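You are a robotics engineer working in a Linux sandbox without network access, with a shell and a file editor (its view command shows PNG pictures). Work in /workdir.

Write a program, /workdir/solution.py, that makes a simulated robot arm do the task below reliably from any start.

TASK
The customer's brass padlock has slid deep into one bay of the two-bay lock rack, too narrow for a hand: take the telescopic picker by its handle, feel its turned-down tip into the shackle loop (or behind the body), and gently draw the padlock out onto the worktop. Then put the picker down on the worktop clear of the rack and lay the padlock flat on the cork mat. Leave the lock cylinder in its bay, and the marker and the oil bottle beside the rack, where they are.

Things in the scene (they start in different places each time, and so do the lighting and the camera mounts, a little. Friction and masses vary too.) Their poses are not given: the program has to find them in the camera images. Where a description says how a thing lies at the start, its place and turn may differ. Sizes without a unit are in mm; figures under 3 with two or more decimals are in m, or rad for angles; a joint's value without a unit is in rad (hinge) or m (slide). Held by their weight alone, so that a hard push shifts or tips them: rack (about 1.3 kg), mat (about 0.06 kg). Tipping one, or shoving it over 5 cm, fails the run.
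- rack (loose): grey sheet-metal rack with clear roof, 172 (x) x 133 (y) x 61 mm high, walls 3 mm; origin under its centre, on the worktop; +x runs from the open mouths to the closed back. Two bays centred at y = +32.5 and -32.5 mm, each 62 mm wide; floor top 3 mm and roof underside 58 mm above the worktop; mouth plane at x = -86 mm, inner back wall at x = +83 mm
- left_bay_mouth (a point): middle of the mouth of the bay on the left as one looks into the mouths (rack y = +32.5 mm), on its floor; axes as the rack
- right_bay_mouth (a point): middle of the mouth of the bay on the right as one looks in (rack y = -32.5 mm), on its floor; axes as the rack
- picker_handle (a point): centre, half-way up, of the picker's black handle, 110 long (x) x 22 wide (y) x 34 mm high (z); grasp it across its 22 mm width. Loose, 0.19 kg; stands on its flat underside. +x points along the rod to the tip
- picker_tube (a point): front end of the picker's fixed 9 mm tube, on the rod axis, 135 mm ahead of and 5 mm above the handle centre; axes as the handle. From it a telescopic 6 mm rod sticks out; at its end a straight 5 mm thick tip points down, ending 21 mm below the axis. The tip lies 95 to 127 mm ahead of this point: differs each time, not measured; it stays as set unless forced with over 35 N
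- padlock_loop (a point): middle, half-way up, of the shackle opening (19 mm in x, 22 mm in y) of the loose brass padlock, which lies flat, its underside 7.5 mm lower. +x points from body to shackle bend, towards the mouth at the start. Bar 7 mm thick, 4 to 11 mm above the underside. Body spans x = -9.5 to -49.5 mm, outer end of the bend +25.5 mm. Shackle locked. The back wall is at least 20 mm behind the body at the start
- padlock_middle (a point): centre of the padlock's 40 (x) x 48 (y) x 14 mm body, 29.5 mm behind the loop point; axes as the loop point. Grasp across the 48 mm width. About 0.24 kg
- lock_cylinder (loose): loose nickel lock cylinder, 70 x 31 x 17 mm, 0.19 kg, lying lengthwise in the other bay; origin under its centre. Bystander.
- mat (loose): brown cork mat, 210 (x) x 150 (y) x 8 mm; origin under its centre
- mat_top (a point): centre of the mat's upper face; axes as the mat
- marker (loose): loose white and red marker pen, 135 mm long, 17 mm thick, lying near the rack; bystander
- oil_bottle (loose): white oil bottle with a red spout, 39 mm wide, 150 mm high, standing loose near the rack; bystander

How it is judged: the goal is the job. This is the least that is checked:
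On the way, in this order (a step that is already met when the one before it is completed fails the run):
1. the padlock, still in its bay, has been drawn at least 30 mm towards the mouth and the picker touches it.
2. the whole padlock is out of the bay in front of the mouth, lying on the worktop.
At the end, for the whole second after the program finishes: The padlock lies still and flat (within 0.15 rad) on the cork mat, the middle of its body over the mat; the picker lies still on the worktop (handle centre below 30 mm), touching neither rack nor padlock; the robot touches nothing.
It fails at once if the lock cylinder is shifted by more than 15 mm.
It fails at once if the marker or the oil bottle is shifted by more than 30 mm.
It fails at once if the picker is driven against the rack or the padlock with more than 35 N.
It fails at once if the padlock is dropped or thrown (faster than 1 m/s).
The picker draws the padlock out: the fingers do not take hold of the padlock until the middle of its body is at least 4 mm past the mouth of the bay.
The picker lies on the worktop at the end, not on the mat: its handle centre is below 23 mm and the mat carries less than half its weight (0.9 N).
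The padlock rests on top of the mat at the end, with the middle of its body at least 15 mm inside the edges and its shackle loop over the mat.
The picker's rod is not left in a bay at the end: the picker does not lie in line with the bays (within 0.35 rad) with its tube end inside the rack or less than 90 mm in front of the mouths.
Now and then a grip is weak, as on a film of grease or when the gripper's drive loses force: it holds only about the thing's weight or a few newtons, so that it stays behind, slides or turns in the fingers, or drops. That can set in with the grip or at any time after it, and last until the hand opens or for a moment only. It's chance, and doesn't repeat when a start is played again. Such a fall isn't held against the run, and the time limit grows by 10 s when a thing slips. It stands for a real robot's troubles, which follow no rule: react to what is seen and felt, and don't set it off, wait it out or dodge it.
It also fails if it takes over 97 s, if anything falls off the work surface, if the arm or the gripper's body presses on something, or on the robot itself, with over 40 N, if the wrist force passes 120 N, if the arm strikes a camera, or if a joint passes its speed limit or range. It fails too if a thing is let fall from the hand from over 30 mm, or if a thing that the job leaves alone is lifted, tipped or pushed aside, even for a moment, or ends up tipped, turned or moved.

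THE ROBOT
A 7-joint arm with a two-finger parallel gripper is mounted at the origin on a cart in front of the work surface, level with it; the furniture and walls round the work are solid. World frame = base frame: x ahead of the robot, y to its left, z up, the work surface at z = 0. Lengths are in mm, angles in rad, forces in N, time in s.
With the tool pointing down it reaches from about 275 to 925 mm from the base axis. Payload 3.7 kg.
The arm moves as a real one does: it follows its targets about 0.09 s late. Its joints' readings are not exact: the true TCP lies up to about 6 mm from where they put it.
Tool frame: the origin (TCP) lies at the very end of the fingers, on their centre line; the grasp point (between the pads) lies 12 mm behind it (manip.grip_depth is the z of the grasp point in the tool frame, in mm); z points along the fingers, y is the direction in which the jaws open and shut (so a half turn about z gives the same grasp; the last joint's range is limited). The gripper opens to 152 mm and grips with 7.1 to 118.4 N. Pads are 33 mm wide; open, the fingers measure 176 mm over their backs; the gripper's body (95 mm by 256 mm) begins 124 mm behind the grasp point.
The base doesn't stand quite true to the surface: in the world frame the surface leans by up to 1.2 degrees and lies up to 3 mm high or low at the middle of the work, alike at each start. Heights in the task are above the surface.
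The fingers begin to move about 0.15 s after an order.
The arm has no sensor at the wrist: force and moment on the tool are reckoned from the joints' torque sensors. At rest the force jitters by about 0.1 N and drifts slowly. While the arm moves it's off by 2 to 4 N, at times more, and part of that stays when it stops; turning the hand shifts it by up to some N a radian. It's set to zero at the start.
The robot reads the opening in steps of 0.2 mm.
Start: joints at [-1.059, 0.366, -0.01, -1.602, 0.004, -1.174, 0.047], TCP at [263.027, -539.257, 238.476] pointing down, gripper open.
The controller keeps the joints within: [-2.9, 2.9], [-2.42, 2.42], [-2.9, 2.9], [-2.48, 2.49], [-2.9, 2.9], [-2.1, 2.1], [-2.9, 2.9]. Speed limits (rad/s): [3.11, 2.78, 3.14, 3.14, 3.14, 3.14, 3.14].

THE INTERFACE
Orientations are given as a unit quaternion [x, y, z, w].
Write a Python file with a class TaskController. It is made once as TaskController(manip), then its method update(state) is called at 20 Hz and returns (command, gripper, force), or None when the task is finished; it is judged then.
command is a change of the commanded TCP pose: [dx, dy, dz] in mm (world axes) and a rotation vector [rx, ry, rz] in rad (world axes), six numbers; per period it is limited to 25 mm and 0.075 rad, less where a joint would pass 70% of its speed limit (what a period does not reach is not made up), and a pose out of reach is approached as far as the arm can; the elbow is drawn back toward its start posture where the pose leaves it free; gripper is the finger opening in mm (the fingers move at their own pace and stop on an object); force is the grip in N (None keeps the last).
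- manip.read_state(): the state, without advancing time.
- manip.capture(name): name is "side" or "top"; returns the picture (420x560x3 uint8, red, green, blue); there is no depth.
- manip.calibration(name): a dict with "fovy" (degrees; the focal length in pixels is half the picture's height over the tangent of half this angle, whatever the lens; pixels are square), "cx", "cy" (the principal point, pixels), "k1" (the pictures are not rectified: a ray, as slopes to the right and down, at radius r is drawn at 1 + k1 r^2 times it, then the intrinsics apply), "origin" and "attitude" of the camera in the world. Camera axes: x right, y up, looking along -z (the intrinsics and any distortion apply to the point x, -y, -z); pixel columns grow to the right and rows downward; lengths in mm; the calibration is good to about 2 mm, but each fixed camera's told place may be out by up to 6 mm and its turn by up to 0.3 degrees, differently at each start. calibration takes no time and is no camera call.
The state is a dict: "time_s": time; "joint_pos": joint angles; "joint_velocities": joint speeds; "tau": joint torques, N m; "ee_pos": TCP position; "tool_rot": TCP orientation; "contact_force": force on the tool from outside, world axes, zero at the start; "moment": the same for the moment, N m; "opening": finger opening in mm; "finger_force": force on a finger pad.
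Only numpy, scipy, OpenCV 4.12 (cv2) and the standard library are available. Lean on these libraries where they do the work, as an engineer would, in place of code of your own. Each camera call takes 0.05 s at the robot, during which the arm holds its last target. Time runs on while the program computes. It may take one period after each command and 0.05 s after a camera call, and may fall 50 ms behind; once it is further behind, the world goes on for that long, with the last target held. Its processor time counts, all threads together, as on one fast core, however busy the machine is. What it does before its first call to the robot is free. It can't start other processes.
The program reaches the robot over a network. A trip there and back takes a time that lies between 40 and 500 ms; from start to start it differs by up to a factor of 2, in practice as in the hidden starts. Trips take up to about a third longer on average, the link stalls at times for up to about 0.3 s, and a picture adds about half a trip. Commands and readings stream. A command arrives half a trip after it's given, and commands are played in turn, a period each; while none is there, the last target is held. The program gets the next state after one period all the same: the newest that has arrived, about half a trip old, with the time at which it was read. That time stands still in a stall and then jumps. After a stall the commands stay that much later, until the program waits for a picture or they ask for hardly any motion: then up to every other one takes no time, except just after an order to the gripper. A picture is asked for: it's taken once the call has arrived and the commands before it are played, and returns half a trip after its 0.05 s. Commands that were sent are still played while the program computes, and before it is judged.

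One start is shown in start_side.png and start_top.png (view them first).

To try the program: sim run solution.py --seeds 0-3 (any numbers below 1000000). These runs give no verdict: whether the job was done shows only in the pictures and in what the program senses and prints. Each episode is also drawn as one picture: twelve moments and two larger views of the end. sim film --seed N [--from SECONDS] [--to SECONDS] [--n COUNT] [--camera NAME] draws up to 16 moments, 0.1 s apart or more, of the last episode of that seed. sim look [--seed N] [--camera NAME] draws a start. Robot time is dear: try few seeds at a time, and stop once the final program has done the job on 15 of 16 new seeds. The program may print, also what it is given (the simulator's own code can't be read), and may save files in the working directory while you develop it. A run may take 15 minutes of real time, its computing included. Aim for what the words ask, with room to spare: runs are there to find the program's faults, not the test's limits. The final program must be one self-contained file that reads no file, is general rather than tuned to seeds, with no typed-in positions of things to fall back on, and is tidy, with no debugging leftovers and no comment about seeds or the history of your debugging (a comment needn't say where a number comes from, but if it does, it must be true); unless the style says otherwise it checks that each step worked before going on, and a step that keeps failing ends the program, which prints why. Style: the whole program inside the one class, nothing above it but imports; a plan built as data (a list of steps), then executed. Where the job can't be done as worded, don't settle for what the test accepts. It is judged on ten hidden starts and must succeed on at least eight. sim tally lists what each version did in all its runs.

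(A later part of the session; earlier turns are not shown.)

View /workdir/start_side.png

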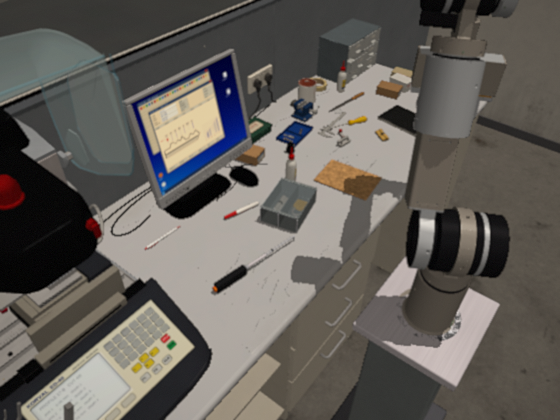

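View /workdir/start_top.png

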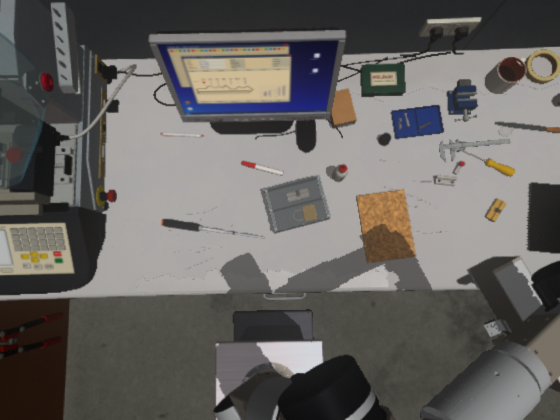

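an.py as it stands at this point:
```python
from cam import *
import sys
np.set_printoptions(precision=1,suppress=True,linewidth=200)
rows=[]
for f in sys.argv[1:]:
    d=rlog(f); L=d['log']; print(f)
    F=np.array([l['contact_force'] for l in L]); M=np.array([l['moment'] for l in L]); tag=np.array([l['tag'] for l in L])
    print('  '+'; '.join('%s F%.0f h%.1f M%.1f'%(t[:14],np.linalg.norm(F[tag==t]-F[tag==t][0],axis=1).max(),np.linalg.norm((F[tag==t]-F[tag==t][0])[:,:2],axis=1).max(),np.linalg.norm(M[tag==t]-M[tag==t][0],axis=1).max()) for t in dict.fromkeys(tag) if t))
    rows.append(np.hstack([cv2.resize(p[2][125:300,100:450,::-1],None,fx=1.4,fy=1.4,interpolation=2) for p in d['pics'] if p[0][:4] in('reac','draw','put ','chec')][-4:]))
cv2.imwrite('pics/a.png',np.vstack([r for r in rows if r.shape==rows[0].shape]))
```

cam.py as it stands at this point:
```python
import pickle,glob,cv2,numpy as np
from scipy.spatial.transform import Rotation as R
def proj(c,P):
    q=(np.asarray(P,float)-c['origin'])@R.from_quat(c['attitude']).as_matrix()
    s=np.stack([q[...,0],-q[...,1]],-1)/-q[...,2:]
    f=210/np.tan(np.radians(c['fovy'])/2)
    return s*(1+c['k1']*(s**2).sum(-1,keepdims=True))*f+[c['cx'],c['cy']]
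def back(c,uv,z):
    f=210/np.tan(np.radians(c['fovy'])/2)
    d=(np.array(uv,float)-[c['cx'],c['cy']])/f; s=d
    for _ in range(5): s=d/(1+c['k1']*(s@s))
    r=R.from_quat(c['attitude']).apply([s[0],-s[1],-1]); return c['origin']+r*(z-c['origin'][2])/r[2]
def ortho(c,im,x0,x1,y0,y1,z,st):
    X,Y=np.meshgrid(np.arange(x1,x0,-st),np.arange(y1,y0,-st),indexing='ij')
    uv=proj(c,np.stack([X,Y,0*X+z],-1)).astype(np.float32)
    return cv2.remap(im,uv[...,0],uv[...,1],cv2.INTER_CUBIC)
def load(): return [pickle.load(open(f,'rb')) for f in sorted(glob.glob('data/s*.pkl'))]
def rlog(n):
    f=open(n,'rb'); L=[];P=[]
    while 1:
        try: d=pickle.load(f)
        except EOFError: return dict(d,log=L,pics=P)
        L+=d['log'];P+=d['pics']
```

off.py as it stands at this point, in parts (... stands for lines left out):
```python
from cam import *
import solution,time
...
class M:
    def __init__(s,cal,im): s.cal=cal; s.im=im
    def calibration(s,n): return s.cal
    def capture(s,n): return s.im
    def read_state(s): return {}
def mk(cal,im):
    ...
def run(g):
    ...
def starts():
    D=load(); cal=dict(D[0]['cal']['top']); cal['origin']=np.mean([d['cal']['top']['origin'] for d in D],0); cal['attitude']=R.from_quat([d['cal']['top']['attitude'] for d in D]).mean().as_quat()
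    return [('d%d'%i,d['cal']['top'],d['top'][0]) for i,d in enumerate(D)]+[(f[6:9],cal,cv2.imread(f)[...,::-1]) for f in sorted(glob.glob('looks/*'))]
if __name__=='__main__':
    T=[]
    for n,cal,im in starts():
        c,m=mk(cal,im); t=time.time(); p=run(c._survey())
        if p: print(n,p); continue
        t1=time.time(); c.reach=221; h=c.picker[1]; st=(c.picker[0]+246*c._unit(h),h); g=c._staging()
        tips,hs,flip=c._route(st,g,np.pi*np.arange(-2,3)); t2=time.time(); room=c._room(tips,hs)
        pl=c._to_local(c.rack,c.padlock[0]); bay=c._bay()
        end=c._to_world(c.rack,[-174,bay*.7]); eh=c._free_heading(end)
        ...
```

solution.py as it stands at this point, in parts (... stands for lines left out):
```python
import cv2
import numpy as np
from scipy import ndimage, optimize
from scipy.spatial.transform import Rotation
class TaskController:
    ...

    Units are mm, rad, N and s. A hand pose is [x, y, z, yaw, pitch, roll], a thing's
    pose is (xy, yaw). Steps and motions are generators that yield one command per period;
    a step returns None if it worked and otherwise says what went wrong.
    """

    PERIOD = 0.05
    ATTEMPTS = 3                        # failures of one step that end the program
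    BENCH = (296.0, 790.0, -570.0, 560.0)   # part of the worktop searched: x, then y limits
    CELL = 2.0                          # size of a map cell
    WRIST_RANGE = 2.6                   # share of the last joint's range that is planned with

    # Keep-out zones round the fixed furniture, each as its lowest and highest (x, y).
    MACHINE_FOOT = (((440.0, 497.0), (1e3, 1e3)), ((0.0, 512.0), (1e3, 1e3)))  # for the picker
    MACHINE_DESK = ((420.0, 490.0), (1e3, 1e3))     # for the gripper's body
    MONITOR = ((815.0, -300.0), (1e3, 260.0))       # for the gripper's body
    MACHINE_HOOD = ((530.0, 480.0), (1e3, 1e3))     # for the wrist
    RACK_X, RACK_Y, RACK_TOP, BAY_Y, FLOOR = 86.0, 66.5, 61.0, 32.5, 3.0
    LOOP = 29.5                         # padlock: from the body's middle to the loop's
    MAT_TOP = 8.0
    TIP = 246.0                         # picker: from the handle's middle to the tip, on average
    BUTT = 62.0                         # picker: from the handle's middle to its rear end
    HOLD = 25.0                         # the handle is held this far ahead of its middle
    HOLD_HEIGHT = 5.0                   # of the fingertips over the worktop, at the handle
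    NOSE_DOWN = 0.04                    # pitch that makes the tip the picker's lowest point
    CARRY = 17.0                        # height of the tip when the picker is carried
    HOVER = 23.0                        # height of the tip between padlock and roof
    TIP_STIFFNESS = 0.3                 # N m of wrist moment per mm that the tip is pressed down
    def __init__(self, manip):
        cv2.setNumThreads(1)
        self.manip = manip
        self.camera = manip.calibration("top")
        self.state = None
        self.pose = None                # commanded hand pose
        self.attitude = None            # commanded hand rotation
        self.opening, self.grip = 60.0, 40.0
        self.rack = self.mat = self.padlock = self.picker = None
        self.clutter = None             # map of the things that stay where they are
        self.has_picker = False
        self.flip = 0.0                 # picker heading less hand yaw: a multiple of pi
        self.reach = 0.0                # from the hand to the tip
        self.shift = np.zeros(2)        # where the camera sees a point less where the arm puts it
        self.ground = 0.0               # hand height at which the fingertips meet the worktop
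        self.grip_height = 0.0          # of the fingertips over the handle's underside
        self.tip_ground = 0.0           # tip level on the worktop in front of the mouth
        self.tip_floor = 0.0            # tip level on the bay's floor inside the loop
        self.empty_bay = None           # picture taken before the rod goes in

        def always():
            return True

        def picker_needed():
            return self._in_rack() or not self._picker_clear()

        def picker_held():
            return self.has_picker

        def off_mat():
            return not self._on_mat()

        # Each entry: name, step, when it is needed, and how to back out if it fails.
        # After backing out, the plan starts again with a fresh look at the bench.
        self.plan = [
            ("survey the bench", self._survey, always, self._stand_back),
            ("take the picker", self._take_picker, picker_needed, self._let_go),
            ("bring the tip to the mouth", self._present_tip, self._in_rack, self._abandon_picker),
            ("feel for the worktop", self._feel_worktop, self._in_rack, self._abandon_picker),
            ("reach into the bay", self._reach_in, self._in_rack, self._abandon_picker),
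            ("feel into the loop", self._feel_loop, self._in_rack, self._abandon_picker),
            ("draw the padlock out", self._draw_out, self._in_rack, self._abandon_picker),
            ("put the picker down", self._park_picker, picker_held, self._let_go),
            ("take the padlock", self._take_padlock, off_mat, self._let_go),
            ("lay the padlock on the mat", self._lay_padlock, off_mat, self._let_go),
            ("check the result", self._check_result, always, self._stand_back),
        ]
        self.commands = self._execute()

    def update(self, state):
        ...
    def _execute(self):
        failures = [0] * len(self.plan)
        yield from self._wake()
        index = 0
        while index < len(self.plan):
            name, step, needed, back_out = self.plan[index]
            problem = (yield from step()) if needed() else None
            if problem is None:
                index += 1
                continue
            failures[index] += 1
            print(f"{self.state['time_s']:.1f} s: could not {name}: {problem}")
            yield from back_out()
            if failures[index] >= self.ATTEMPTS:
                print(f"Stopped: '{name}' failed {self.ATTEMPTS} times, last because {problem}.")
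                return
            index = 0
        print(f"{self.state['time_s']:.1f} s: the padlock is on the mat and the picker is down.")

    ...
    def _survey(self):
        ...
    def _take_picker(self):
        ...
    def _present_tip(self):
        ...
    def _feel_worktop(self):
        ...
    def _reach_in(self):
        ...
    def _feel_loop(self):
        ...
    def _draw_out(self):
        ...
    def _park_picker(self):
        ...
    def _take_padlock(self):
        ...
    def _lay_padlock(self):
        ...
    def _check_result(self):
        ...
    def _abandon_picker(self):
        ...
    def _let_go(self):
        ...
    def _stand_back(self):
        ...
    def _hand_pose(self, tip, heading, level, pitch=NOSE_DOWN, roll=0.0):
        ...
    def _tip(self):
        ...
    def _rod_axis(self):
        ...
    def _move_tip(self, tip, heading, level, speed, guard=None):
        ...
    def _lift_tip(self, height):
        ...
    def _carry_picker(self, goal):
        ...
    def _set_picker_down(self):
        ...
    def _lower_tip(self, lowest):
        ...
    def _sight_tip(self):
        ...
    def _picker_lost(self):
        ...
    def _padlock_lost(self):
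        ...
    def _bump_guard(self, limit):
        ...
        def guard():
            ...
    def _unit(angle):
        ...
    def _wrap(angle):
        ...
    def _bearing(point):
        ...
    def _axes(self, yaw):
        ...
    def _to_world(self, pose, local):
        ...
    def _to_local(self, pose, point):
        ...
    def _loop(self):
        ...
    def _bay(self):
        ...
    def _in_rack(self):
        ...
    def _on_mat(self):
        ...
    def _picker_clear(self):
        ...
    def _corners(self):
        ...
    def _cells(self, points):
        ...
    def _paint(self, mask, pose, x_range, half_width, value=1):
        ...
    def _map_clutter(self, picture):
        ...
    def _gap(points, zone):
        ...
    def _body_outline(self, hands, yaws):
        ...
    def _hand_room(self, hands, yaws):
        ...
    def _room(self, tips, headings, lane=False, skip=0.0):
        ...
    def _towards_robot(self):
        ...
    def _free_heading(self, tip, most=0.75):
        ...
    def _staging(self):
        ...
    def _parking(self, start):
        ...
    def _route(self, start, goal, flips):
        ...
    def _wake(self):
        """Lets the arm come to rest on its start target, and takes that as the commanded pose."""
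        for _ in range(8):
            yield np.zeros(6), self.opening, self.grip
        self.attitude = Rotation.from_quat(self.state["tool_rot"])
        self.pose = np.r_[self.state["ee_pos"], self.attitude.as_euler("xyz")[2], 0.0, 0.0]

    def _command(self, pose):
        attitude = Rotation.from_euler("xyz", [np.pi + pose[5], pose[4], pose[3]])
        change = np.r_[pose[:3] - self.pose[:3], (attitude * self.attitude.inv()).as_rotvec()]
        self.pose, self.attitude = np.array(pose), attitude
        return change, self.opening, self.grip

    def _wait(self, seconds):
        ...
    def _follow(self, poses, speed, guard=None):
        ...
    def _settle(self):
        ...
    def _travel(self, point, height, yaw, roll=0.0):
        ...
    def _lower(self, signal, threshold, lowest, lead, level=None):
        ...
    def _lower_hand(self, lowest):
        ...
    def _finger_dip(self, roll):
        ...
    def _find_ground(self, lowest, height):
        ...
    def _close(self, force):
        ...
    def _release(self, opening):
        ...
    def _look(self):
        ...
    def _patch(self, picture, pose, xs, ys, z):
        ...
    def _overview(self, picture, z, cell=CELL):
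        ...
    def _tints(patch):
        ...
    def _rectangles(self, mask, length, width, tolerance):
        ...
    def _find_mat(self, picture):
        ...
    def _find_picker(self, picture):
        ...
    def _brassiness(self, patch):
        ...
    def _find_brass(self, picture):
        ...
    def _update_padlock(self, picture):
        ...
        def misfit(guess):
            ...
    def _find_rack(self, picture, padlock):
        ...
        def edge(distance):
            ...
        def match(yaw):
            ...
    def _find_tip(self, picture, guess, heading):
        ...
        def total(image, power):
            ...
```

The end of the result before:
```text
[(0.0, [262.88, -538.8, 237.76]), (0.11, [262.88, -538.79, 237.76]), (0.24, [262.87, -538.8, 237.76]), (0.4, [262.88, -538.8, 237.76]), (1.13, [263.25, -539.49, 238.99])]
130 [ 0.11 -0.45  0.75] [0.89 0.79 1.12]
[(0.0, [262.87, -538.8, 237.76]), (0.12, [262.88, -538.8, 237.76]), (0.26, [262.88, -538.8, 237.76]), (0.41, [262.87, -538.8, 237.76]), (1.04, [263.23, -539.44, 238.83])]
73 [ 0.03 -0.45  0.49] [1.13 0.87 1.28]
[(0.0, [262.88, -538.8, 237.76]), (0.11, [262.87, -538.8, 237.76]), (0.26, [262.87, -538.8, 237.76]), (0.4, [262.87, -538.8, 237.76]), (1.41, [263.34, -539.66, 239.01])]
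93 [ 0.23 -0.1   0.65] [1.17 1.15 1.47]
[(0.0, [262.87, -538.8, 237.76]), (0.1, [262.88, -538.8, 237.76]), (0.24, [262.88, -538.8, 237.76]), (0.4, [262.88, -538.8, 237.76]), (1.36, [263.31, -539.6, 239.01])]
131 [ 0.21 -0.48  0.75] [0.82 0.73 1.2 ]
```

```bash
cd /workdir; python3 - <<'E'
s=open('/workdir/solution.py').read()
def rep(a,b,n=1):
    global s
    assert s.count(a)==n,(a,s.count(a))
    s=s.replace(a,b)
a=s.index("    def _wake"); b=s.index("    def _command")
s=s[:a]+s[b:]
rep("        yield from self._wake()\n","")
rep('''        self.state = None
        self.pose = None                # commanded hand pose
        self.attitude = None            # commanded hand rotation
''','''        self.state = manip.read_state()
        yaw = Rotation.from_quat(self.state["tool_rot"]).as_euler("xyz")[2]
        self.pose = np.r_[self.HOME, yaw, 0.0, 0.0]     # commanded hand pose
''')
rep('''        attitude = Rotation.from_euler("xyz", [np.pi + pose[5], pose[4], pose[3]])
        change = np.r_[pose[:3] - self.pose[:3], (attitude * self.attitude.inv()).as_rotvec()]
        self.pose, self.attitude = np.array(pose), attitude
''','''        old, new = (Rotation.from_euler("xyz", [np.pi + p[5], p[4], p[3]]) for p in (self.pose, pose))
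        change = np.r_[pose[:3] - self.pose[:3], (new * old.inv()).as_rotvec()]
        self.pose = np.array(pose)
''')
rep("    ATTEMPTS = 3 ","    HOME = (263.027, -539.257, 238.476)     # the arm's target at the start\n    ATTEMPTS = 3 ")
open('/workdir/solution.py','w').write(s)
E
sed -i "s/def read_state(s): return {}/def read_state(s): return {'tool_rot':[.848,-.53,0,0]}/; s/eh=c._free_heading(end)/eh=c._free_heading(end)[0]/" off.py
rm logs/r_*; cat solution.py tail.py > dev.py; sim run dev.py --seeds 126,4,5,6; python3 an.py logs/r_*
```

View /workdir/pics/a.png

```text
seed 126: ran (47.07 s, 1.04 s of it while the program computed)
  peaks (forces smoothed over 0.04 s; joint_speed as a share of its limit): {'wrist_N': 47.75, 'joint_speed': 0.28}
  printed:
      0.3 + 0.3 survey the bench             gnd 0.0 tipg 0.0 tipf 0.0 reach 0.0 shift [0. 0.] pad ([17.4, 32.8], 0.08)
      9.9 + 9.6 take the picker              gnd -3.8 tipg 0.2 tipf 0.0 reach 221.0 shift [0. 0.] pad ([17.4, 32.8], 0.08)
     11.4 + 1.5 bring the tip to the mouth   gnd -3.8 tipg 0.2 tipf 0.0 reach 221.0 shift [0. 0.] pad ([17.4, 32.8], 0.08)
     16.4 + 5.0 feel for the worktop         gnd -3.8 tipg -1.6 tipf 0.0 reach 221.0 shift [0. 0.] pad ([17.4, 32.8], 0.08)
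     18.5 + 2.1 reach into the bay           gnd -3.8 tipg -1.6 tipf 0.0 reach 231.5 shift [-1.4 -0.5] pad ([17.4, 32.8], 0.08)
     22.0 + 3.5 feel into the loop           gnd -3.8 tipg -1.6 tipf 3.1 reach 231.5 shift [-1.4 -0.5] pad ([17.4, 32.8], 0.08)
     26.7 + 4.7 draw the padlock out         gnd -3.8 tipg -1.6 tipf 3.1 reach 231.5 shift [-1.4 -0.5] pad ([-141.3, 26.0], 0.11)
     31.3 + 4.5 put the picker down          gnd -3.8 tipg -1.6 tipf 3.1 reach 231.5 shift [-1.4 -0.5] pad ([-141.2, 26.0], 0.12)
     37.1 + 5.8 take the padlock             gnd -2.8 tipg -1.6 tipf 3.1 reach 231.5 shift [-1.4 -0.5] pad ([-141.2, 26.0], 0.12)
     43.2 + 6.1 lay the padlock on the mat   gnd -2.8 tipg -1.6 tipf 3.1 reach 231.5 shift [-1.4 -0.5] pad ([359.7, -99.3], -0.23)
     45.6 + 2.4 check the result             gnd -2.8 tipg -1.6 tipf 3.1 reach 231.5 shift [-1.4 -0.5] pad ([365.3, -93.5], -0.2)
    45.6 s: the padlock is on the mat and the picker is down.
    /workdir/logs/r_39463.pkl max j7 1.93
seed 4: stopped at 49.27 s: the force at the wrist passed 120 N (49.27 s, 0.91 s of it while the program computed)
  peaks (forces smoothed over 0.04 s; joint_speed as a share of its limit): {'wrist_N': 123.39, 'joint_speed': 0.32}
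  printed:
      0.3 + 0.3 survey the bench             gnd 0.0 tipg 0.0 tipf 0.0 reach 0.0 shift [0. 0.] pad ([36.4, -32.2], -0.06)
      9.3 + 9.0 take the picker              gnd -5.6 tipg 0.0 tipf 0.0 reach 221.0 shift [0. 0.] pad ([36.4, -32.2], -0.06)
    9.3 s: could not take the picker: the fingers closed to 25 mm, not on the 22 mm handle
     12.0 + 2.7 back:_let_go                 gnd -5.6 tipg 0.0 tipf 0.0 reach 221.0 shift [0. 0.] pad ([36.4, -32.2], -0.06)
     12.4 + 0.4 survey the bench             gnd -5.6 tipg 0.0 tipf 0.0 reach 221.0 shift [0. 0.] pad ([36.4, -32.2], -0.06)
     17.5 + 5.1 take the picker              gnd -5.4 tipg 0.0 tipf 0.0 reach 221.0 shift [0. 0.] pad ([36.4, -32.2], -0.06)
    17.5 s: could not take the picker: the fingers closed to 25 mm, not on the 22 mm handle
     21.0 + 3.5 back:_let_go                 gnd -5.4 tipg 0.0 tipf 0.0 reach 221.0 shift [0. 0.] pad ([36.4, -32.2], -0.06)
     21.2 + 0.2 survey the bench             gnd -5.4 tipg 0.0 tipf 0.0 reach 221.0 shift [0. 0.] pad ([36.4, -32.2], -0.06)
     27.4 + 6.1 take the picker              gnd -6.2 tipg -2.2 tipf 0.0 reach 221.0 shift [0. 0.] pad ([36.4, -32.2], -0.06)
     29.1 + 1.8 bring the tip to the mouth   gnd -6.2 tipg -2.2 tipf 0.0 reach 221.0 shift [0. 0.] pad ([36.4, -32.2], -0.06)
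     33.7 + 4.6 feel for the worktop         gnd -6.2 tipg -6.7 tipf 0.0 reach 221.0 shift [0. 0.] pad ([36.4, -32.2], -0.06)
     36.1 + 2.4 reach into the bay           gnd -6.2 tipg -6.7 tipf 0.0 reach 240.5 shift [-8.   0.8] pad ([36.4, -32.2], -0.06)
     39.3 + 3.2 feel into the loop           gnd -6.2 tipg -6.7 tipf -2.0 reach 240.5 shift [-8.   0.8] pad ([36.4, -32.2], -0.06)
     44.4 + 5.1 draw the padlock out         gnd -6.2 tipg -6.7 tipf -2.0 reach 240.5 shift [-8.   0.8] pad ([-142.6, -27.0], -0.12)
seed 5: ran (70.81 s, 0.68 s of it while the program computed)
  peaks (forces smoothed over 0.04 s; joint_speed as a share of its limit): {'wrist_N': 38.19, 'joint_speed': 0.36}
  printed:
      0.4 + 0.4 survey the bench             gnd 0.0 tipg 0.0 tipf 0.0 reach 0.0 shift [0. 0.] pad ([15.9, 31.3], -0.06)
      9.1 + 8.7 take the picker              gnd -4.2 tipg -0.2 tipf 0.0 reach 221.0 shift [0. 0.] pad ([15.9, 31.3], -0.06)
     12.2 + 3.1 bring the tip to the mouth   gnd -4.2 tipg -0.2 tipf 0.0 reach 221.0 shift [0. 0.] pad ([15.9, 31.3], -0.06)
     16.5 + 4.3 feel for the worktop         gnd -4.2 tipg -0.2 tipf 0.0 reach 221.0 shift [0. 0.] pad ([15.9, 31.3], -0.06)
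    16.5 s: could not feel for the worktop: the tip did not meet the worktop where it should; the picker has slipped
     25.0 + 8.5 back:_abandon_picker         gnd -4.2 tipg -0.2 tipf 0.0 reach 221.0 shift [0. 0.] pad ([15.9, 31.3], -0.06)
     25.4 + 0.3 survey the bench             gnd -4.2 tipg -0.2 tipf 0.0 reach 221.0 shift [0. 0.] pad ([15.9, 31.3], -0.06)
     34.6 + 9.2 take the picker              gnd -5.1 tipg -1.1 tipf 0.0 reach 221.0 shift [0. 0.] pad ([15.9, 31.3], -0.06)
     35.1 + 0.5 bring the tip to the mouth   gnd -5.1 tipg -1.1 tipf 0.0 reach 221.0 shift [0. 0.] pad ([15.9, 31.3], -0.06)
     39.4 + 4.4 feel for the worktop         gnd -5.1 tipg -0.7 tipf 0.0 reach 221.0 shift [0. 0.] pad ([15.9, 31.3], -0.06)
     41.6 + 2.1 reach into the bay           gnd -5.1 tipg -0.7 tipf 0.0 reach 217.0 shift [-4.  0.] pad ([15.9, 31.3], -0.06)
     44.7 + 3.2 feel into the loop           gnd -5.1 tipg -0.7 tipf 4.2 reach 217.0 shift [-4.  0.] pad ([15.9, 31.3], -0.06)
     49.3 + 4.6 draw the padlock out         gnd -5.1 tipg -0.7 tipf 4.2 reach 217.0 shift [-4.  0.] pad ([-141.3, 25.5], 0.12)
     54.3 + 5.0 put the picker down          gnd -5.1 tipg -0.7 tipf 4.2 reach 217.0 shift [-4.  0.] pad ([-141.3, 25.5], 0.12)
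     61.3 + 7.0 take the padlock             gnd -2.0 tipg -0.7 tipf 4.2 reach 217.0 shift [-4.  0.] pad ([-141.3, 25.5], 0.12)
     66.8 + 5.5 lay the padlock on the mat   gnd -2.0 tipg -0.7 tipf 4.2 reach 217.0 shift [-4.  0.] pad ([261.4, -22.3], -0.06)
     69.5 + 2.7 check the result             gnd -2.0 tipg -0.7 tipf 4.2 reach 217.0 shift [-4.  0.] pad ([259.8, -22.1], -0.08)
    69.5 s: the padlock is on the mat and the picker is down.
    /workdir/logs/r_36635.pkl max j7 2.03
seed 6: ran (52.78 s, 0.86 s of it while the program computed)
  peaks (forces smoothed over 0.04 s; joint_speed as a share of its limit): {'wrist_N': 41.47, 'joint_speed': 0.31}
  printed:
      0.3 + 0.3 survey the bench             gnd 0.0 tipg 0.0 tipf 0.0 reach 0.0 shift [0. 0.] pad ([40.0, 33.6], -0.05)
     11.0 +10.8 take the picker              gnd -6.0 tipg -2.0 tipf 0.0 reach 221.0 shift [0. 0.] pad ([40.0, 33.6], -0.05)
     12.2 + 1.2 bring the tip to the mouth   gnd -6.0 tipg -2.0 tipf 0.0 reach 221.0 shift [0. 0.] pad ([40.0, 33.6], -0.05)
     17.5 + 5.3 feel for the worktop         gnd -6.0 tipg -1.9 tipf 0.0 reach 221.0 shift [0. 0.] pad ([39.9, 33.6], -0.04)
     20.5 + 3.0 reach into the bay           gnd -6.0 tipg -1.9 tipf 0.0 reach 213.0 shift [-3.5 -0.2] pad ([39.9, 33.6], -0.04)
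     23.5 + 3.0 feel into the loop           gnd -6.0 tipg -1.9 tipf 3.1 reach 213.0 shift [-3.5 -0.2] pad ([39.9, 33.6], -0.04)
     29.4 + 5.9 draw the padlock out         gnd -6.0 tipg -1.9 tipf 3.1 reach 213.0 shift [-3.5 -0.2] pad ([-143.6, 24.9], 0.13)
     34.5 + 5.1 put the picker down          gnd -6.0 tipg -1.9 tipf 3.1 reach 213.0 shift [-3.5 -0.2] pad ([-143.6, 24.9], 0.13)
     41.7 + 7.2 take the padlock             gnd -3.0 tipg -1.9 tipf 3.1 reach 213.0 shift [-3.5 -0.2] pad ([-143.6, 24.9], 0.13)
     48.5 + 6.8 lay the padlock on the mat   gnd -3.0 tipg -1.9 tipf 3.1 reach 213.0 shift [-3.5 -0.2] pad ([359.6, -39.5], -0.15)
     51.4 + 2.9 check the result             gnd -3.0 tipg -1.9 tipf 3.1 reach 213.0 shift [-3.5 -0.2] pad ([362.6, -32.3], -0.12)
    51.4 s: the padlock is on the mat and the picker is down.
    /workdir/logs/r_37413.pkl max j7 1.84
seed 4 drawn, picture: /workdir/pics/film_23_4.png
seed 5 drawn, picture: /workdir/pics/film_23_5.png
seed 6 drawn, picture: /workdir/pics/film_23_6.png
seed 126 drawn, picture: /workdir/pics/film_23_126.png
4 run
logs/r_36635.pkl
  survey the ben F4 h4.4 M1.5; take the picke F37 h9.2 M1.8; bring the tip  F6 h5.7 M1.9; feel for the w F9 h5.4 M2.0; back:_abandon_ F7 h4.8 M0.9; reach into the F3 h3.1 M0.8; feel into the  F4 h2.8 M1.1; draw the padlo F6 h4.4 M1.5; put the picker F31 h5.7 M1.4; take the padlo F37 h13.0 M3.3; lay the padloc F23 h7.0 M1.5; check the resu F21 h7.7 M1.1
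logs/r_37413.pkl
  survey the ben F0 h0.0 M0.0; take the picke F42 h12.5 M3.5; bring the tip  F2 h2.4 M0.4; feel for the w F8 h4.7 M1.2; reach into the F3 h2.3 M0.5; feel into the  F3 h1.9 M0.5; draw the padlo F7 h6.1 M2.2; put the picker F21 h5.1 M2.0; take the padlo F41 h14.0 M3.0; lay the padloc F17 h4.5 M1.2; check the resu F21 h9.2 M1.6
logs/r_39189.pkl
  survey the ben F3 h2.5 M0.4; take the picke F40 h28.2 M7.0; back:_let_go F59 h29.8 M8.7; bring the tip  F5 h4.6 M0.6; feel for the w F7 h2.2 M1.2; reach into the F3 h2.6 M0.3; feel into the  F4 h2.2 M0.7; draw the padlo F8 h4.5 M1.2
logs/r_39463.pkl
  survey the ben F0 h0.0 M0.0; take the picke F47 h11.3 M3.1; bring the tip  F4 h3.8 M0.6; feel for the w F10 h5.9 M1.7; reach into the F3 h3.0 M0.2; feel into the  F5 h1.9 M0.5; draw the padlo F8 h8.0 M2.2; put the picker F25 h9.6 M1.1; take the padlo F51 h9.2 M2.0; lay the padloc F30 h10.9 M2.4; check the resu F21 h10.3 M1.5
```

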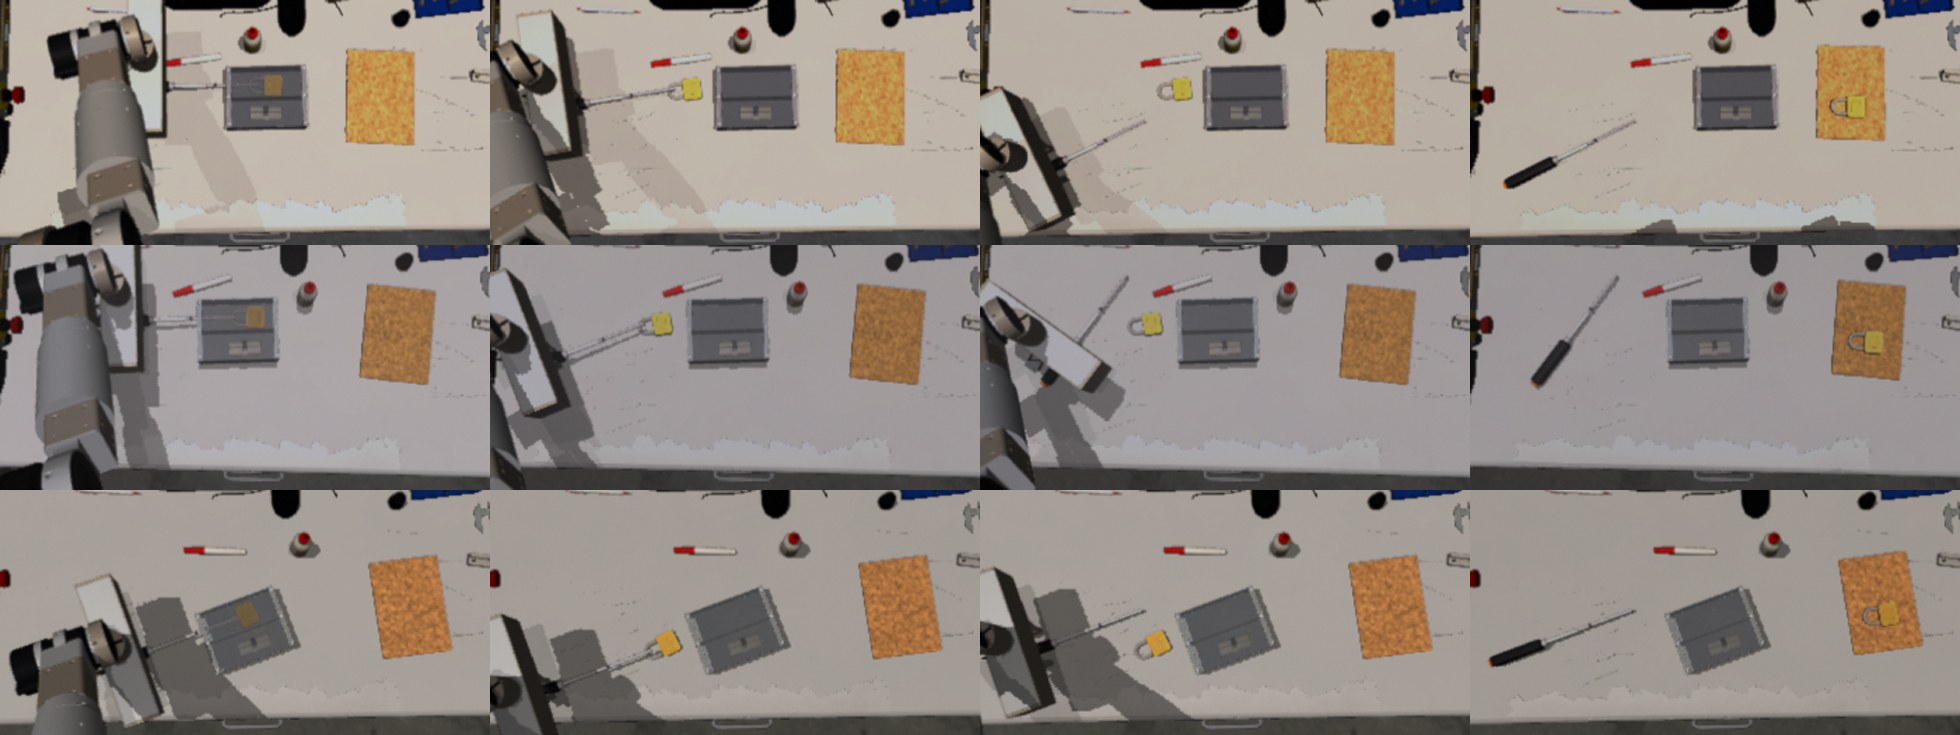

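```bash
cd /workdir; python3 - <<'E'
from cam import *
np.set_printoptions(precision=2,suppress=True,linewidth=200)
def show(f,t0,t1,st=1):
    L=rlog('logs/r_%s.pkl'%f)['log']; print(f)
    for l in [l for l in L if t0<=l['time_s']<=t1][::st]: print(l['tag'][:10],'%.2f'%l['time_s'],l['q'],l['ee_pos']-l['q'][:3],l['contact_force'],l['moment'],'%.1f %.1f'%(l['finger_force'],l['opening']))
show('39189',7.6,9.8,2); show('39189',25.6,27.6,2); show('39189',29,33,4)
show('36635',8.0,17,4)
E
sim film --seed 4 --from 44 --to 49.3 --n 8 --camera side
```

View /workdir/pics/film_23_4.png

```text
39189
take the p 7.62 [403.66 362.51   2.97  -0.52   0.     0.22] [-0.23 -0.19  1.9 ] [ 2.83 -0.69 -0.78] [-0.51 -0.23 -0.03] 0.0 62.0
take the p 7.72 [403.66 362.51   2.65  -0.52   0.     0.22] [-0.51 -0.47  1.9 ] [ 2.49 -0.64 -1.08] [-0.5  -0.21 -0.04] 0.0 62.0
take the p 7.83 [403.66 362.51   2.53  -0.52   0.     0.22] [0.03 0.05 2.08] [ 2.99 -0.77 -0.92] [-0.49 -0.28 -0.04] 0.0 62.0
take the p 7.92 [403.66 362.51   2.05  -0.52   0.     0.22] [0.43 0.37 1.9 ] [ 3.03  0.12 -0.88] [-0.38 -0.27 -0.08] 0.0 62.0
take the p 8.03 [403.66 362.51   3.74  -0.52   0.     0.22] [ 0.38  0.31 -0.8 ] [2.11 0.58 9.92] [-0.13 -0.21 -0.09] 5.7 62.0
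take the p 8.12 [403.66 362.51   3.84  -0.52   0.     0.22] [ 0.43  0.33 -0.9 ] [-0.12 -1.23 11.38] [-0.61  0.43 -0.06] 6.2 62.0
take the p 8.23 [403.66 362.51   3.94  -0.52   0.     0.22] [ 0.42  0.33 -0.92] [ 1.28 -0.41  7.16] [-0.48  0.11 -0.09] 4.1 62.0
take the p 8.32 [403.66 362.51   3.94  -0.52   0.     0.22] [ 0.47  0.33 -1.17] [-4.11 -3.13 28.76] [-0.98  1.39 -0.02] 15.0 62.0
take the p 8.43 [403.66 362.51   3.94  -0.52   0.     0.22] [ 0.52  0.32 -1.04] [-3.98 -2.03 16.8 ] [-0.83  1.45 -0.03] 8.8 62.0
take the p 8.53 [403.66 362.51   3.94  -0.52   0.     0.22] [ 0.52  0.33 -0.96] [-2.69 -1.77 10.87] [-0.85  1.18 -0.03] 6.0 62.0
take the p 8.63 [403.66 362.51   3.94  -0.52   0.     0.22] [ 0.54  0.34 -0.88] [-2.02 -1.79  6.5 ] [-0.86  1.03 -0.04] 3.7 62.0
take the p 8.72 [403.66 362.51   3.94  -0.52   0.     0.22] [ 0.59  0.37 -0.8 ] [-1.01 -1.42  3.05] [-0.8   0.75 -0.05] 2.1 62.0
take the p 8.82 [403.66 362.51   3.94  -0.52   0.     0.22] [ 1.49  0.88 -0.36] [ 2.44 -0.68 -1.17] [-0.51 -0.19 -0.02] 0.0 62.0
take the p 8.93 [403.66 362.51   3.94  -0.52   0.     0.22] [ 1.92  1.11 -0.08] [ 3.   -0.56 -0.75] [-0.5  -0.23 -0.02] 0.0 61.1
take the p 9.03 [403.66 362.51   3.94  -0.52   0.     0.22] [ 1.24  0.73 -0.13] [3.06 1.06 0.6 ] [-0.25 -0.26 -0.03] 0.1 46.2
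take the p 9.12 [403.66 362.51   3.94  -0.52   0.     0.22] [ 1.09  0.64 -0.  ] [-3.96 -7.21 27.67] [-0.7   0.46 -0.07] 88.1 25.4
take the p 9.23 [403.66 362.51   3.94  -0.52   0.     0.22] [1.07 0.57 0.13] [ 1.95 -0.3   7.54] [-0.15 -0.18 -0.1 ] 77.6 25.0
back:_let_ 9.33 [403.66 362.51   3.94  -0.52   0.     0.22] [1.04 0.55 0.17] [ 2.26 -0.33  4.66] [-0.27 -0.22 -0.1 ] 77.4 25.0
back:_let_ 9.43 [403.66 362.51   3.94  -0.52   0.     0.22] [1.03 0.52 0.21] [2.81 0.22 1.55] [-0.28 -0.33 -0.09] 77.1 25.0
back:_let_ 9.53 [403.66 362.51   3.94  -0.52   0.     0.22] [0.68 0.34 0.2 ] [3.26 0.2  1.7 ] [-0.24 -0.47 -0.08] 77.1 25.0
back:_let_ 9.63 [403.66 362.51   3.94  -0.52   0.     0.22] [0.37 0.18 0.21] [ 3.41 -0.03  0.96] [-0.35 -0.48 -0.06] 77.0 25.0
back:_let_ 9.72 [403.66 362.51   3.94  -0.52   0.     0.22] [0.17 0.09 0.22] [ 3.33 -0.14  0.04] [-0.38 -0.44 -0.07] 77.0 25.0
39189
take the p 25.62 [390.71 341.6   -1.24  -0.51   0.     0.  ] [-0.06 -0.06 -5.1 ] [ 1.05  5.45 25.55] [ 0.57  0.25 -0.09] 12.5 62.0
take the p 25.73 [390.71 341.6   -1.24  -0.51   0.     0.  ] [-0.08 -0.04 -5.11] [ 1.33  4.9  25.39] [ 0.41  0.15 -0.08] 12.5 62.0
take the p 25.83 [390.71 341.6   -1.24  -0.51   0.     0.  ] [-0.1  -0.03 -5.12] [ 1.76  4.37 25.34] [ 0.24  0.05 -0.05] 12.4 62.0
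take the p 25.93 [390.71 341.6   -1.24  -0.51   0.     0.  ] [-0.12 -0.01 -5.13] [ 2.03  3.84 25.47] [ 0.11  0.   -0.05] 12.3 62.0
take the p 25.98 [390.71 341.6   -1.24  -0.51   0.     0.  ] [-0.12 -0.01 -5.13] [ 1.84  3.89 25.47] [ 0.06 -0.01 -0.04] 12.3 62.0
take the p 26.12 [390.71 341.6   -1.24  -0.51   0.     0.  ] [-0.08 -0.05 -5.16] [ 0.86  5.8  31.62] [ 0.36  0.42 -0.14] 15.5 62.0
take the p 26.23 [390.71 341.6   -1.24  -0.51   0.     0.  ] [-0.07 -0.05 -5.17] [ 1.11  5.57 34.08] [ 0.21  0.39 -0.12] 16.7 62.0
take the p 26.33 [390.71 341.6   -1.24  -0.51   0.     0.  ] [-0.05 -0.04 -5.11] [ 1.66  4.5  24.71] [ 0.28  0.04 -0.07] 12.1 62.0
take the p 26.42 [390.71 341.6   -1.24  -0.51   0.     0.  ] [-0.04 -0.04 -5.08] [ 1.8   3.55 19.45] [ 0.23 -0.07 -0.06] 9.5 62.0
take the p 26.53 [390.71 341.6   -1.24  -0.51   0.     0.  ] [-0.04 -0.03 -5.11] [-0.52  3.61 21.66] [ 0.14  0.6  -0.14] 10.7 62.0
take the p 26.62 [390.71 341.6   -1.24  -0.51   0.     0.  ] [-0.25 -0.35 -5.14] [-1.83 -1.99 23.07] [-1.29  0.73 -0.1 ] 11.2 61.1
take the p 26.73 [390.71 341.6   -1.24  -0.51   0.     0.  ] [-0.53 -1.26 -5.13] [ 1.67  3.96 10.22] [ 0.27 -0.15 -0.15] 6.6 43.1
take the p 26.83 [390.71 341.6   -1.24  -0.51   0.     0.  ] [-0.45 -1.48 -5.14] [-0.39 -2.29 14.81] [-0.26 -0.04  0.79] 92.2 21.8
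take the p 26.93 [390.71 341.6   -1.24  -0.51   0.     0.  ] [-0.41 -1.47 -5.13] [-1.28  1.7  14.54] [ 0.37  0.54 -0.08] 92.8 21.6
take the p 27.02 [390.71 341.6    1.26  -0.51   0.     0.  ] [-0.43 -1.44 -7.64] [ 0.63 -1.21 16.88] [-0.43  0.07 -0.08] 93.0 21.6
take the p 27.12 [390.71 341.6    8.26  -0.51   0.     0.  ] [ -0.43  -1.46 -14.64] [-0.92 -0.93 21.47] [-0.42  0.46 -0.06] 93.7 21.6
take the p 27.23 [390.71 341.6   13.76  -0.51   0.     0.  ] [ -0.62  -1.61 -18.95] [ 1.8   1.5  -3.13] [ 0.27 -0.23 -0.04] 89.9 21.6
take the p 27.32 [390.71 341.6   14.76  -0.51   0.     0.  ] [ -3.16  -3.67 -14.41] [ 2.78  0.34 -1.99] [ 0.1  -0.4  -0.01] 89.9 21.6
bring the  27.43 [394.18 339.6   14.76  -0.51   0.     0.  ] [-7.67 -2.22 -6.26] [ 1.2  -0.46 -1.58] [ 0.01 -0.24 -0.03] 89.9 21.6
bring the  27.53 [404.57 333.61  14.76  -0.51   0.     0.  ] [-16.02   5.94  -1.48] [ 2.21 -0.41 -1.16] [-0.01 -0.36  0.06] 89.9 21.6
39189
bring the  29.02 [495.11 317.16  23.44  -1.67   0.04   0.  ] [27.4  -0.85 -5.27] [ 2.95  2.92 -2.86] [ 0.42 -0.43 -0.2 ] 89.9 21.6
feel for t 29.23 [494.24 317.1   23.6   -1.67   0.04   0.  ] [ 8.13 -6.39  0.59] [ 0.04 -0.13 -2.08] [-0.03 -0.08 -0.11] 89.9 21.6
feel for t 29.43 [494.24 317.1   23.6   -1.67   0.04   0.  ] [0.53 2.06 0.23] [ 0.32  2.33 -2.47] [ 0.26 -0.05 -0.09] 89.9 21.6
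feel for t 29.62 [494.24 317.1   23.6   -1.67   0.04   0.  ] [-1.85  3.29 -0.59] [-0.22  1.44 -2.66] [ 0.09  0.   -0.04] 89.9 21.6
feel for t 29.83 [494.24 317.1   23.6   -1.67   0.04   0.  ] [-0.65  1.25 -0.04] [ 0.17  1.62 -3.09] [ 0.12 -0.05 -0.06] 89.9 21.6
feel for t 30.02 [494.24 317.1   23.6   -1.67   0.04   0.  ] [-0.1   0.23  0.01] [ 0.25  1.28 -2.6 ] [ 0.11 -0.05 -0.06] 89.9 21.6
feel for t 30.23 [494.24 317.1   22.6   -1.67   0.04   0.  ] [ 0.04 -0.03  1.  ] [ 0.19  1.8  -2.71] [ 0.17 -0.04 -0.06] 89.9 21.6
feel for t 30.43 [494.24 317.1   20.6   -1.67   0.04   0.  ] [0.13 0.04 2.17] [ 0.61  1.92 -3.06] [ 0.18 -0.11 -0.09] 89.9 21.6
feel for t 30.62 [494.24 317.1   18.6   -1.67   0.04   0.  ] [0.02 0.03 2.18] [ 0.03  2.94 -2.44] [ 0.36 -0.02 -0.1 ] 89.9 21.6
feel for t 30.83 [494.24 317.1   16.6   -1.67   0.04   0.  ] [0.08 0.08 2.23] [ 0.3   3.32 -2.1 ] [ 0.41 -0.06 -0.12] 89.9 21.6
feel for t 31.03 [494.24 317.1   14.6   -1.67   0.04   0.  ] [0.18 0.17 2.49] [-0.14  2.25 -2.57] [ 0.26  0.01 -0.07] 89.9 21.6
feel for t 31.23 [494.24 317.1   12.6   -1.67   0.04   0.  ] [0.33 0.29 2.87] [ 0.42  1.86 -2.36] [ 0.19 -0.08 -0.09] 89.9 21.6
feel for t 31.43 [494.24 317.1   11.04  -1.67   0.04   0.  ] [0.52 0.44 3.  ] [ 0.39  1.7  -2.05] [ 0.18 -0.05 -0.06] 89.9 21.6
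feel for t 31.63 [494.24 317.1    9.67  -1.67   0.04   0.  ] [0.63 0.53 3.  ] [-0.11  1.2  -1.79] [ 0.14  0.04 -0.03] 89.9 21.6
feel for t 31.82 [494.24 317.1    8.58  -1.67   0.04   0.  ] [0.69 0.57 3.  ] [-0.19  1.22 -1.78] [ 0.14  0.05 -0.02] 89.9 21.6
feel for t 32.02 [494.24 317.1    7.41  -1.67   0.04   0.  ] [0.71 0.57 3.  ] [ 0.24  1.21 -0.7 ] [ 0.15  0.   -0.03] 89.9 21.6
feel for t 32.23 [494.24 317.1    5.41  -1.67   0.04   0.  ] [0.04 0.05 2.2 ] [-0.9   0.79 -1.72] [0.09 0.13 0.02] 89.9 21.6
feel for t 32.42 [494.24 317.1    3.41  -1.67   0.04   0.  ] [-0.01  0.    2.06] [-0.55  1.83 -2.86] [ 0.16  0.02 -0.04] 89.9 21.6
feel for t 32.63 [494.24 317.1    1.41  -1.67   0.04   0.  ] [-0.01 -0.    1.96] [-0.22  2.26 -2.3 ] [ 0.26  0.03 -0.05] 89.9 21.6
feel for t 32.83 [494.24 317.1   -0.59  -1.67   0.04   0.  ] [ 0.01 -0.01  2.04] [-0.41  2.59  0.49] [-0.01  0.13 -0.06] 89.9 21.6
36635
take the p 8.00 [496.25 196.42   0.84  -1.23   0.     0.  ] [-0.21 -0.18 -1.59] [ 0.78 -0.42 -0.97] [-0.31 -0.1  -0.16] 0.0 62.0
take the p 8.20 [496.25 196.42   0.84  -1.23   0.     0.  ] [ 0.12  0.03 -0.23] [ 0.21  0.01 -0.21] [-0.01 -0.06 -0.03] 0.0 62.0
take the p 8.40 [496.25 196.42   0.84  -1.23   0.     0.  ] [0.09 0.05 0.03] [ 0.64 -0.11 -0.6 ] [-0.05 -0.14 -0.1 ] 0.0 52.8
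take the p 8.60 [496.25 196.42   0.84  -1.23   0.     0.  ] [0.08 0.07 0.24] [ 0.44 -0.16 -1.96] [-0.06 -0.22 -0.16] 90.0 21.6
take the p 8.80 [496.25 196.42   6.47  -1.23   0.     0.  ] [-0.08  0.   -5.29] [ 0.92 -0.13 -1.79] [-0.03 -0.27 -0.16] 34.6 21.8
take the p 8.99 [496.25 196.42  16.72  -1.23   0.     0.  ] [ -0.14  -0.05 -15.16] [ 1.07 -0.31 -1.98] [-0.08 -0.31 -0.17] 32.6 21.8
bring the  9.21 [503.09 197.62  16.84  -1.21   0.     0.  ] [-7.13 -1.31 -3.71] [ 1.26 -0.46 -1.38] [-0.18 -0.4  -0.29] 32.6 21.8
bring the  9.28 [521.22 203.74  16.84  -1.04   0.     0.  ] [-24.15  -6.98   0.37] [ 0.99 -0.44  0.13] [-0.02 -0.38 -0.2 ] 32.6 21.8
bring the  9.60 [536.13 213.25  16.84  -0.81   0.     0.  ] [-28.84 -12.53   4.99] [-1.66 -1.85 -1.01] [-0.28  0.19 -0.11] 32.6 21.8
bring the  9.81 [548.31 225.27  16.84  -0.58   0.     0.  ] [-23.   -17.21   3.76] [-0.32  0.27 -1.95] [0.12 0.1  0.12] 32.6 21.8
bring the  9.99 [555.99 239.04  16.84  -0.35   0.     0.  ] [-17.51 -21.98   3.88] [-0.14 -1.56 -2.2 ] [-0.51  0.09  0.03] 32.6 21.8
bring the  10.20 [559.57 253.91  16.84  -0.12   0.     0.  ] [ -9.19 -24.07   3.83] [-0.32 -1.53 -1.01] [-0.24  0.16  0.14] 32.6 21.8
bring the  10.40 [559.63 269.19  16.84   0.11   0.     0.  ] [ -2.6  -25.37   3.77] [-0.64 -2.24 -1.81] [-0.65  0.16  0.26] 32.6 21.8
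bring the  10.58 [556.21 284.1   16.84   0.34   0.     0.  ] [  3.48 -26.53   3.76] [ 0.08 -3.43 -2.  ] [-1.04 -0.02  0.37] 32.6 21.8
bring the  10.80 [549.49 297.82  16.84   0.57   0.     0.  ] [  9.54 -23.72   3.68] [-0.57 -2.33 -0.74] [-0.51  0.43  0.46] 32.6 21.8
bring the  11.00 [541.34 309.04  16.84   0.8    0.     0.  ] [ 14.92 -19.46   4.28] [-0.45 -3.47 -2.85] [-1.18 -0.06  0.65] 32.6 21.8
bring the  11.20 [539.72 314.15  16.91   1.03  -0.     0.  ] [13.65 -8.43  5.26] [ 1.2  -3.67 -1.1 ] [-1.16 -0.14  0.74] 32.6 21.8
bring the  11.38 [542.33 313.81  17.84   1.26  -0.     0.  ] [2.96 1.77 2.39] [-0.85 -3.15 -1.89] [-1.04  0.22  0.71] 32.6 21.8
bring the  11.60 [545.32 309.83  19.35   1.48  -0.01   0.  ] [-0.89 10.43  1.4 ] [ 0.16 -2.89 -1.72] [-1.   -0.11  0.7 ] 32.6 21.8
bring the  11.80 [568.87 298.61  21.89   1.57  -0.02   0.  ] [-22.14  20.24  -1.02] [-1.03 -3.92 -2.03] [-1.13  0.22  0.68] 32.6 21.8
bring the  12.00 [602.86 284.98  24.83   1.57  -0.04   0.  ] [-53.33  28.18  -4.  ] [ 0.65 -1.94 -1.2 ] [-0.94 -0.1   0.73] 32.6 21.8
bring the  12.20 [612.79 281.    25.68   1.57  -0.04   0.  ] [-37.4   20.36   1.57] [ 0.18 -2.08 -0.54] [-0.86  0.06  0.52] 32.6 21.8
feel for t 12.40 [612.79 281.    25.68   1.57  -0.04   0.  ] [-5.61  7.85  3.6 ] [ 3.07 -5.25 -1.65] [-1.47 -0.63  0.84] 32.6 21.8
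feel for t 12.61 [612.79 281.    25.68   1.57  -0.04   0.  ] [ 1.7  -2.25  1.66] [ 0.49 -5.19 -0.84] [-1.64  0.14  0.71] 32.6 21.8
feel for t 12.80 [612.79 281.    25.68   1.57  -0.04   0.  ] [ 0.34 -2.67  0.81] [ 0.33 -4.34 -0.24] [-1.54  0.21  0.74] 32.6 21.8
feel for t 13.00 [612.79 281.    25.68   1.57  -0.04   0.  ] [-1.07 -1.36  0.16] [ 1.1  -4.4  -1.25] [-1.47 -0.24  0.87] 32.6 21.8
feel for t 13.20 [612.79 281.    25.68   1.57  -0.04   0.  ] [-0.83 -0.53 -0.  ] [ 1.29 -4.52 -1.9 ] [-1.5  -0.36  0.91] 32.6 21.8
feel for t 13.39 [612.79 281.    24.18   1.57  -0.04   0.  ] [-0.36 -0.15  1.49] [ 1.15 -5.4  -2.  ] [-1.66 -0.4   1.01] 32.6 21.8
feel for t 13.60 [612.79 281.    22.62   1.57  -0.04   0.  ] [-0.11 -0.06  3.02] [ 1.03 -5.07 -1.95] [-1.59 -0.4   0.97] 32.6 21.8
feel for t 13.78 [612.79 281.    21.04   1.57  -0.04   0.  ] [-0.03 -0.04  2.93] [ 1.58 -4.8  -2.09] [-1.51 -0.58  0.98] 32.6 21.8
feel for t 14.01 [612.79 281.    19.18   1.57  -0.04   0.  ] [-0.11 -0.07  3.  ] [ 1.52 -4.78 -0.92] [-1.61 -0.33  0.96] 32.6 21.8
feel for t 14.20 [612.79 281.    17.74   1.57  -0.04   0.  ] [0.05 0.01 2.97] [ 1.27 -4.65 -1.2 ] [-1.56 -0.27  0.91] 32.6 21.8
feel for t 14.39 [612.79 281.    15.91   1.57  -0.04   0.  ] [-0.1  -0.05  3.  ] [ 1.16 -4.38 -2.07] [-1.37 -0.35  0.83] 32.6 21.8
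feel for t 14.61 [612.79 281.    14.38   1.57  -0.04   0.  ] [0.05 0.03 2.92] [ 1.   -3.75 -2.03] [-1.21 -0.32  0.73] 32.6 21.8
feel for t 14.80 [612.79 281.    12.54   1.57  -0.04   0.  ] [-0.07 -0.02  3.  ] [ 0.4  -4.67 -1.19] [-1.56 -0.    0.82] 32.6 21.8
feel for t 15.01 [612.79 281.    11.02   1.57  -0.04   0.  ] [0.05 0.04 2.94] [-0.08 -4.46 -0.31] [-1.62  0.25  0.74] 32.6 21.8
feel for t 15.19 [612.79 281.     9.27   1.57  -0.04   0.  ] [-0.05 -0.03  3.  ] [-0.52 -4.09 -0.63] [-1.49  0.28  0.65] 32.6 21.8
feel for t 15.40 [612.79 281.     8.37   1.57  -0.04   0.  ] [0.05 0.03 2.31] [ 0.23 -4.19 -1.27] [-1.42  0.02  0.71] 32.6 21.8
feel for t 15.60 [612.79 281.     6.37   1.57  -0.04   0.  ] [-0.06 -0.02  2.59] [ 0.51 -3.8  -1.6 ] [-1.37 -0.1   0.72] 32.6 21.8
feel for t 15.80 [612.79 281.     5.12   1.57  -0.04   0.  ] [0.11 0.04 3.  ] [ 0.66 -3.81 -1.26] [-1.3  -0.11  0.7 ] 32.6 21.8
feel for t 16.00 [612.79 281.     3.16   1.57  -0.04   0.  ] [-0.04 -0.01  2.78] [ 0.13 -4.15 -1.09] [-1.44  0.06  0.71] 32.6 21.8
feel for t 16.19 [612.79 281.     1.82   1.57  -0.04   0.  ] [0.03 0.02 3.  ] [ 0.35 -4.24 -1.24] [-1.44 -0.07  0.75] 32.6 21.8
feel for t 16.40 [612.79 281.    -0.18   1.57  -0.04   0.  ] [-0.01  0.    2.92] [ 1.09 -4.64 -1.9 ] [-1.49 -0.35  0.9 ] 32.6 21.8
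back:_aban 16.60 [612.79 281.    -0.68   1.57  -0.04   0.  ] [0.02 0.01 2.1 ] [ 1.95 -4.22 -1.14] [-1.43 -0.51  0.9 ] 32.6 21.8
back:_aban 16.80 [612.79 281.    -0.68   1.57  -0.04   0.  ] [0.07 0.09 0.48] [-0.11 -4.79  4.61] [-1.62  0.17  0.92] 32.6 21.8
back:_aban 16.99 [612.79 281.     1.82   1.57  -0.04   0.  ] [ 0.08  0.07 -2.39] [-0.37 -4.65  4.22] [-1.65  0.33  0.85] 32.6 21.8
picture: /workdir/pics/part_1_4.png
```

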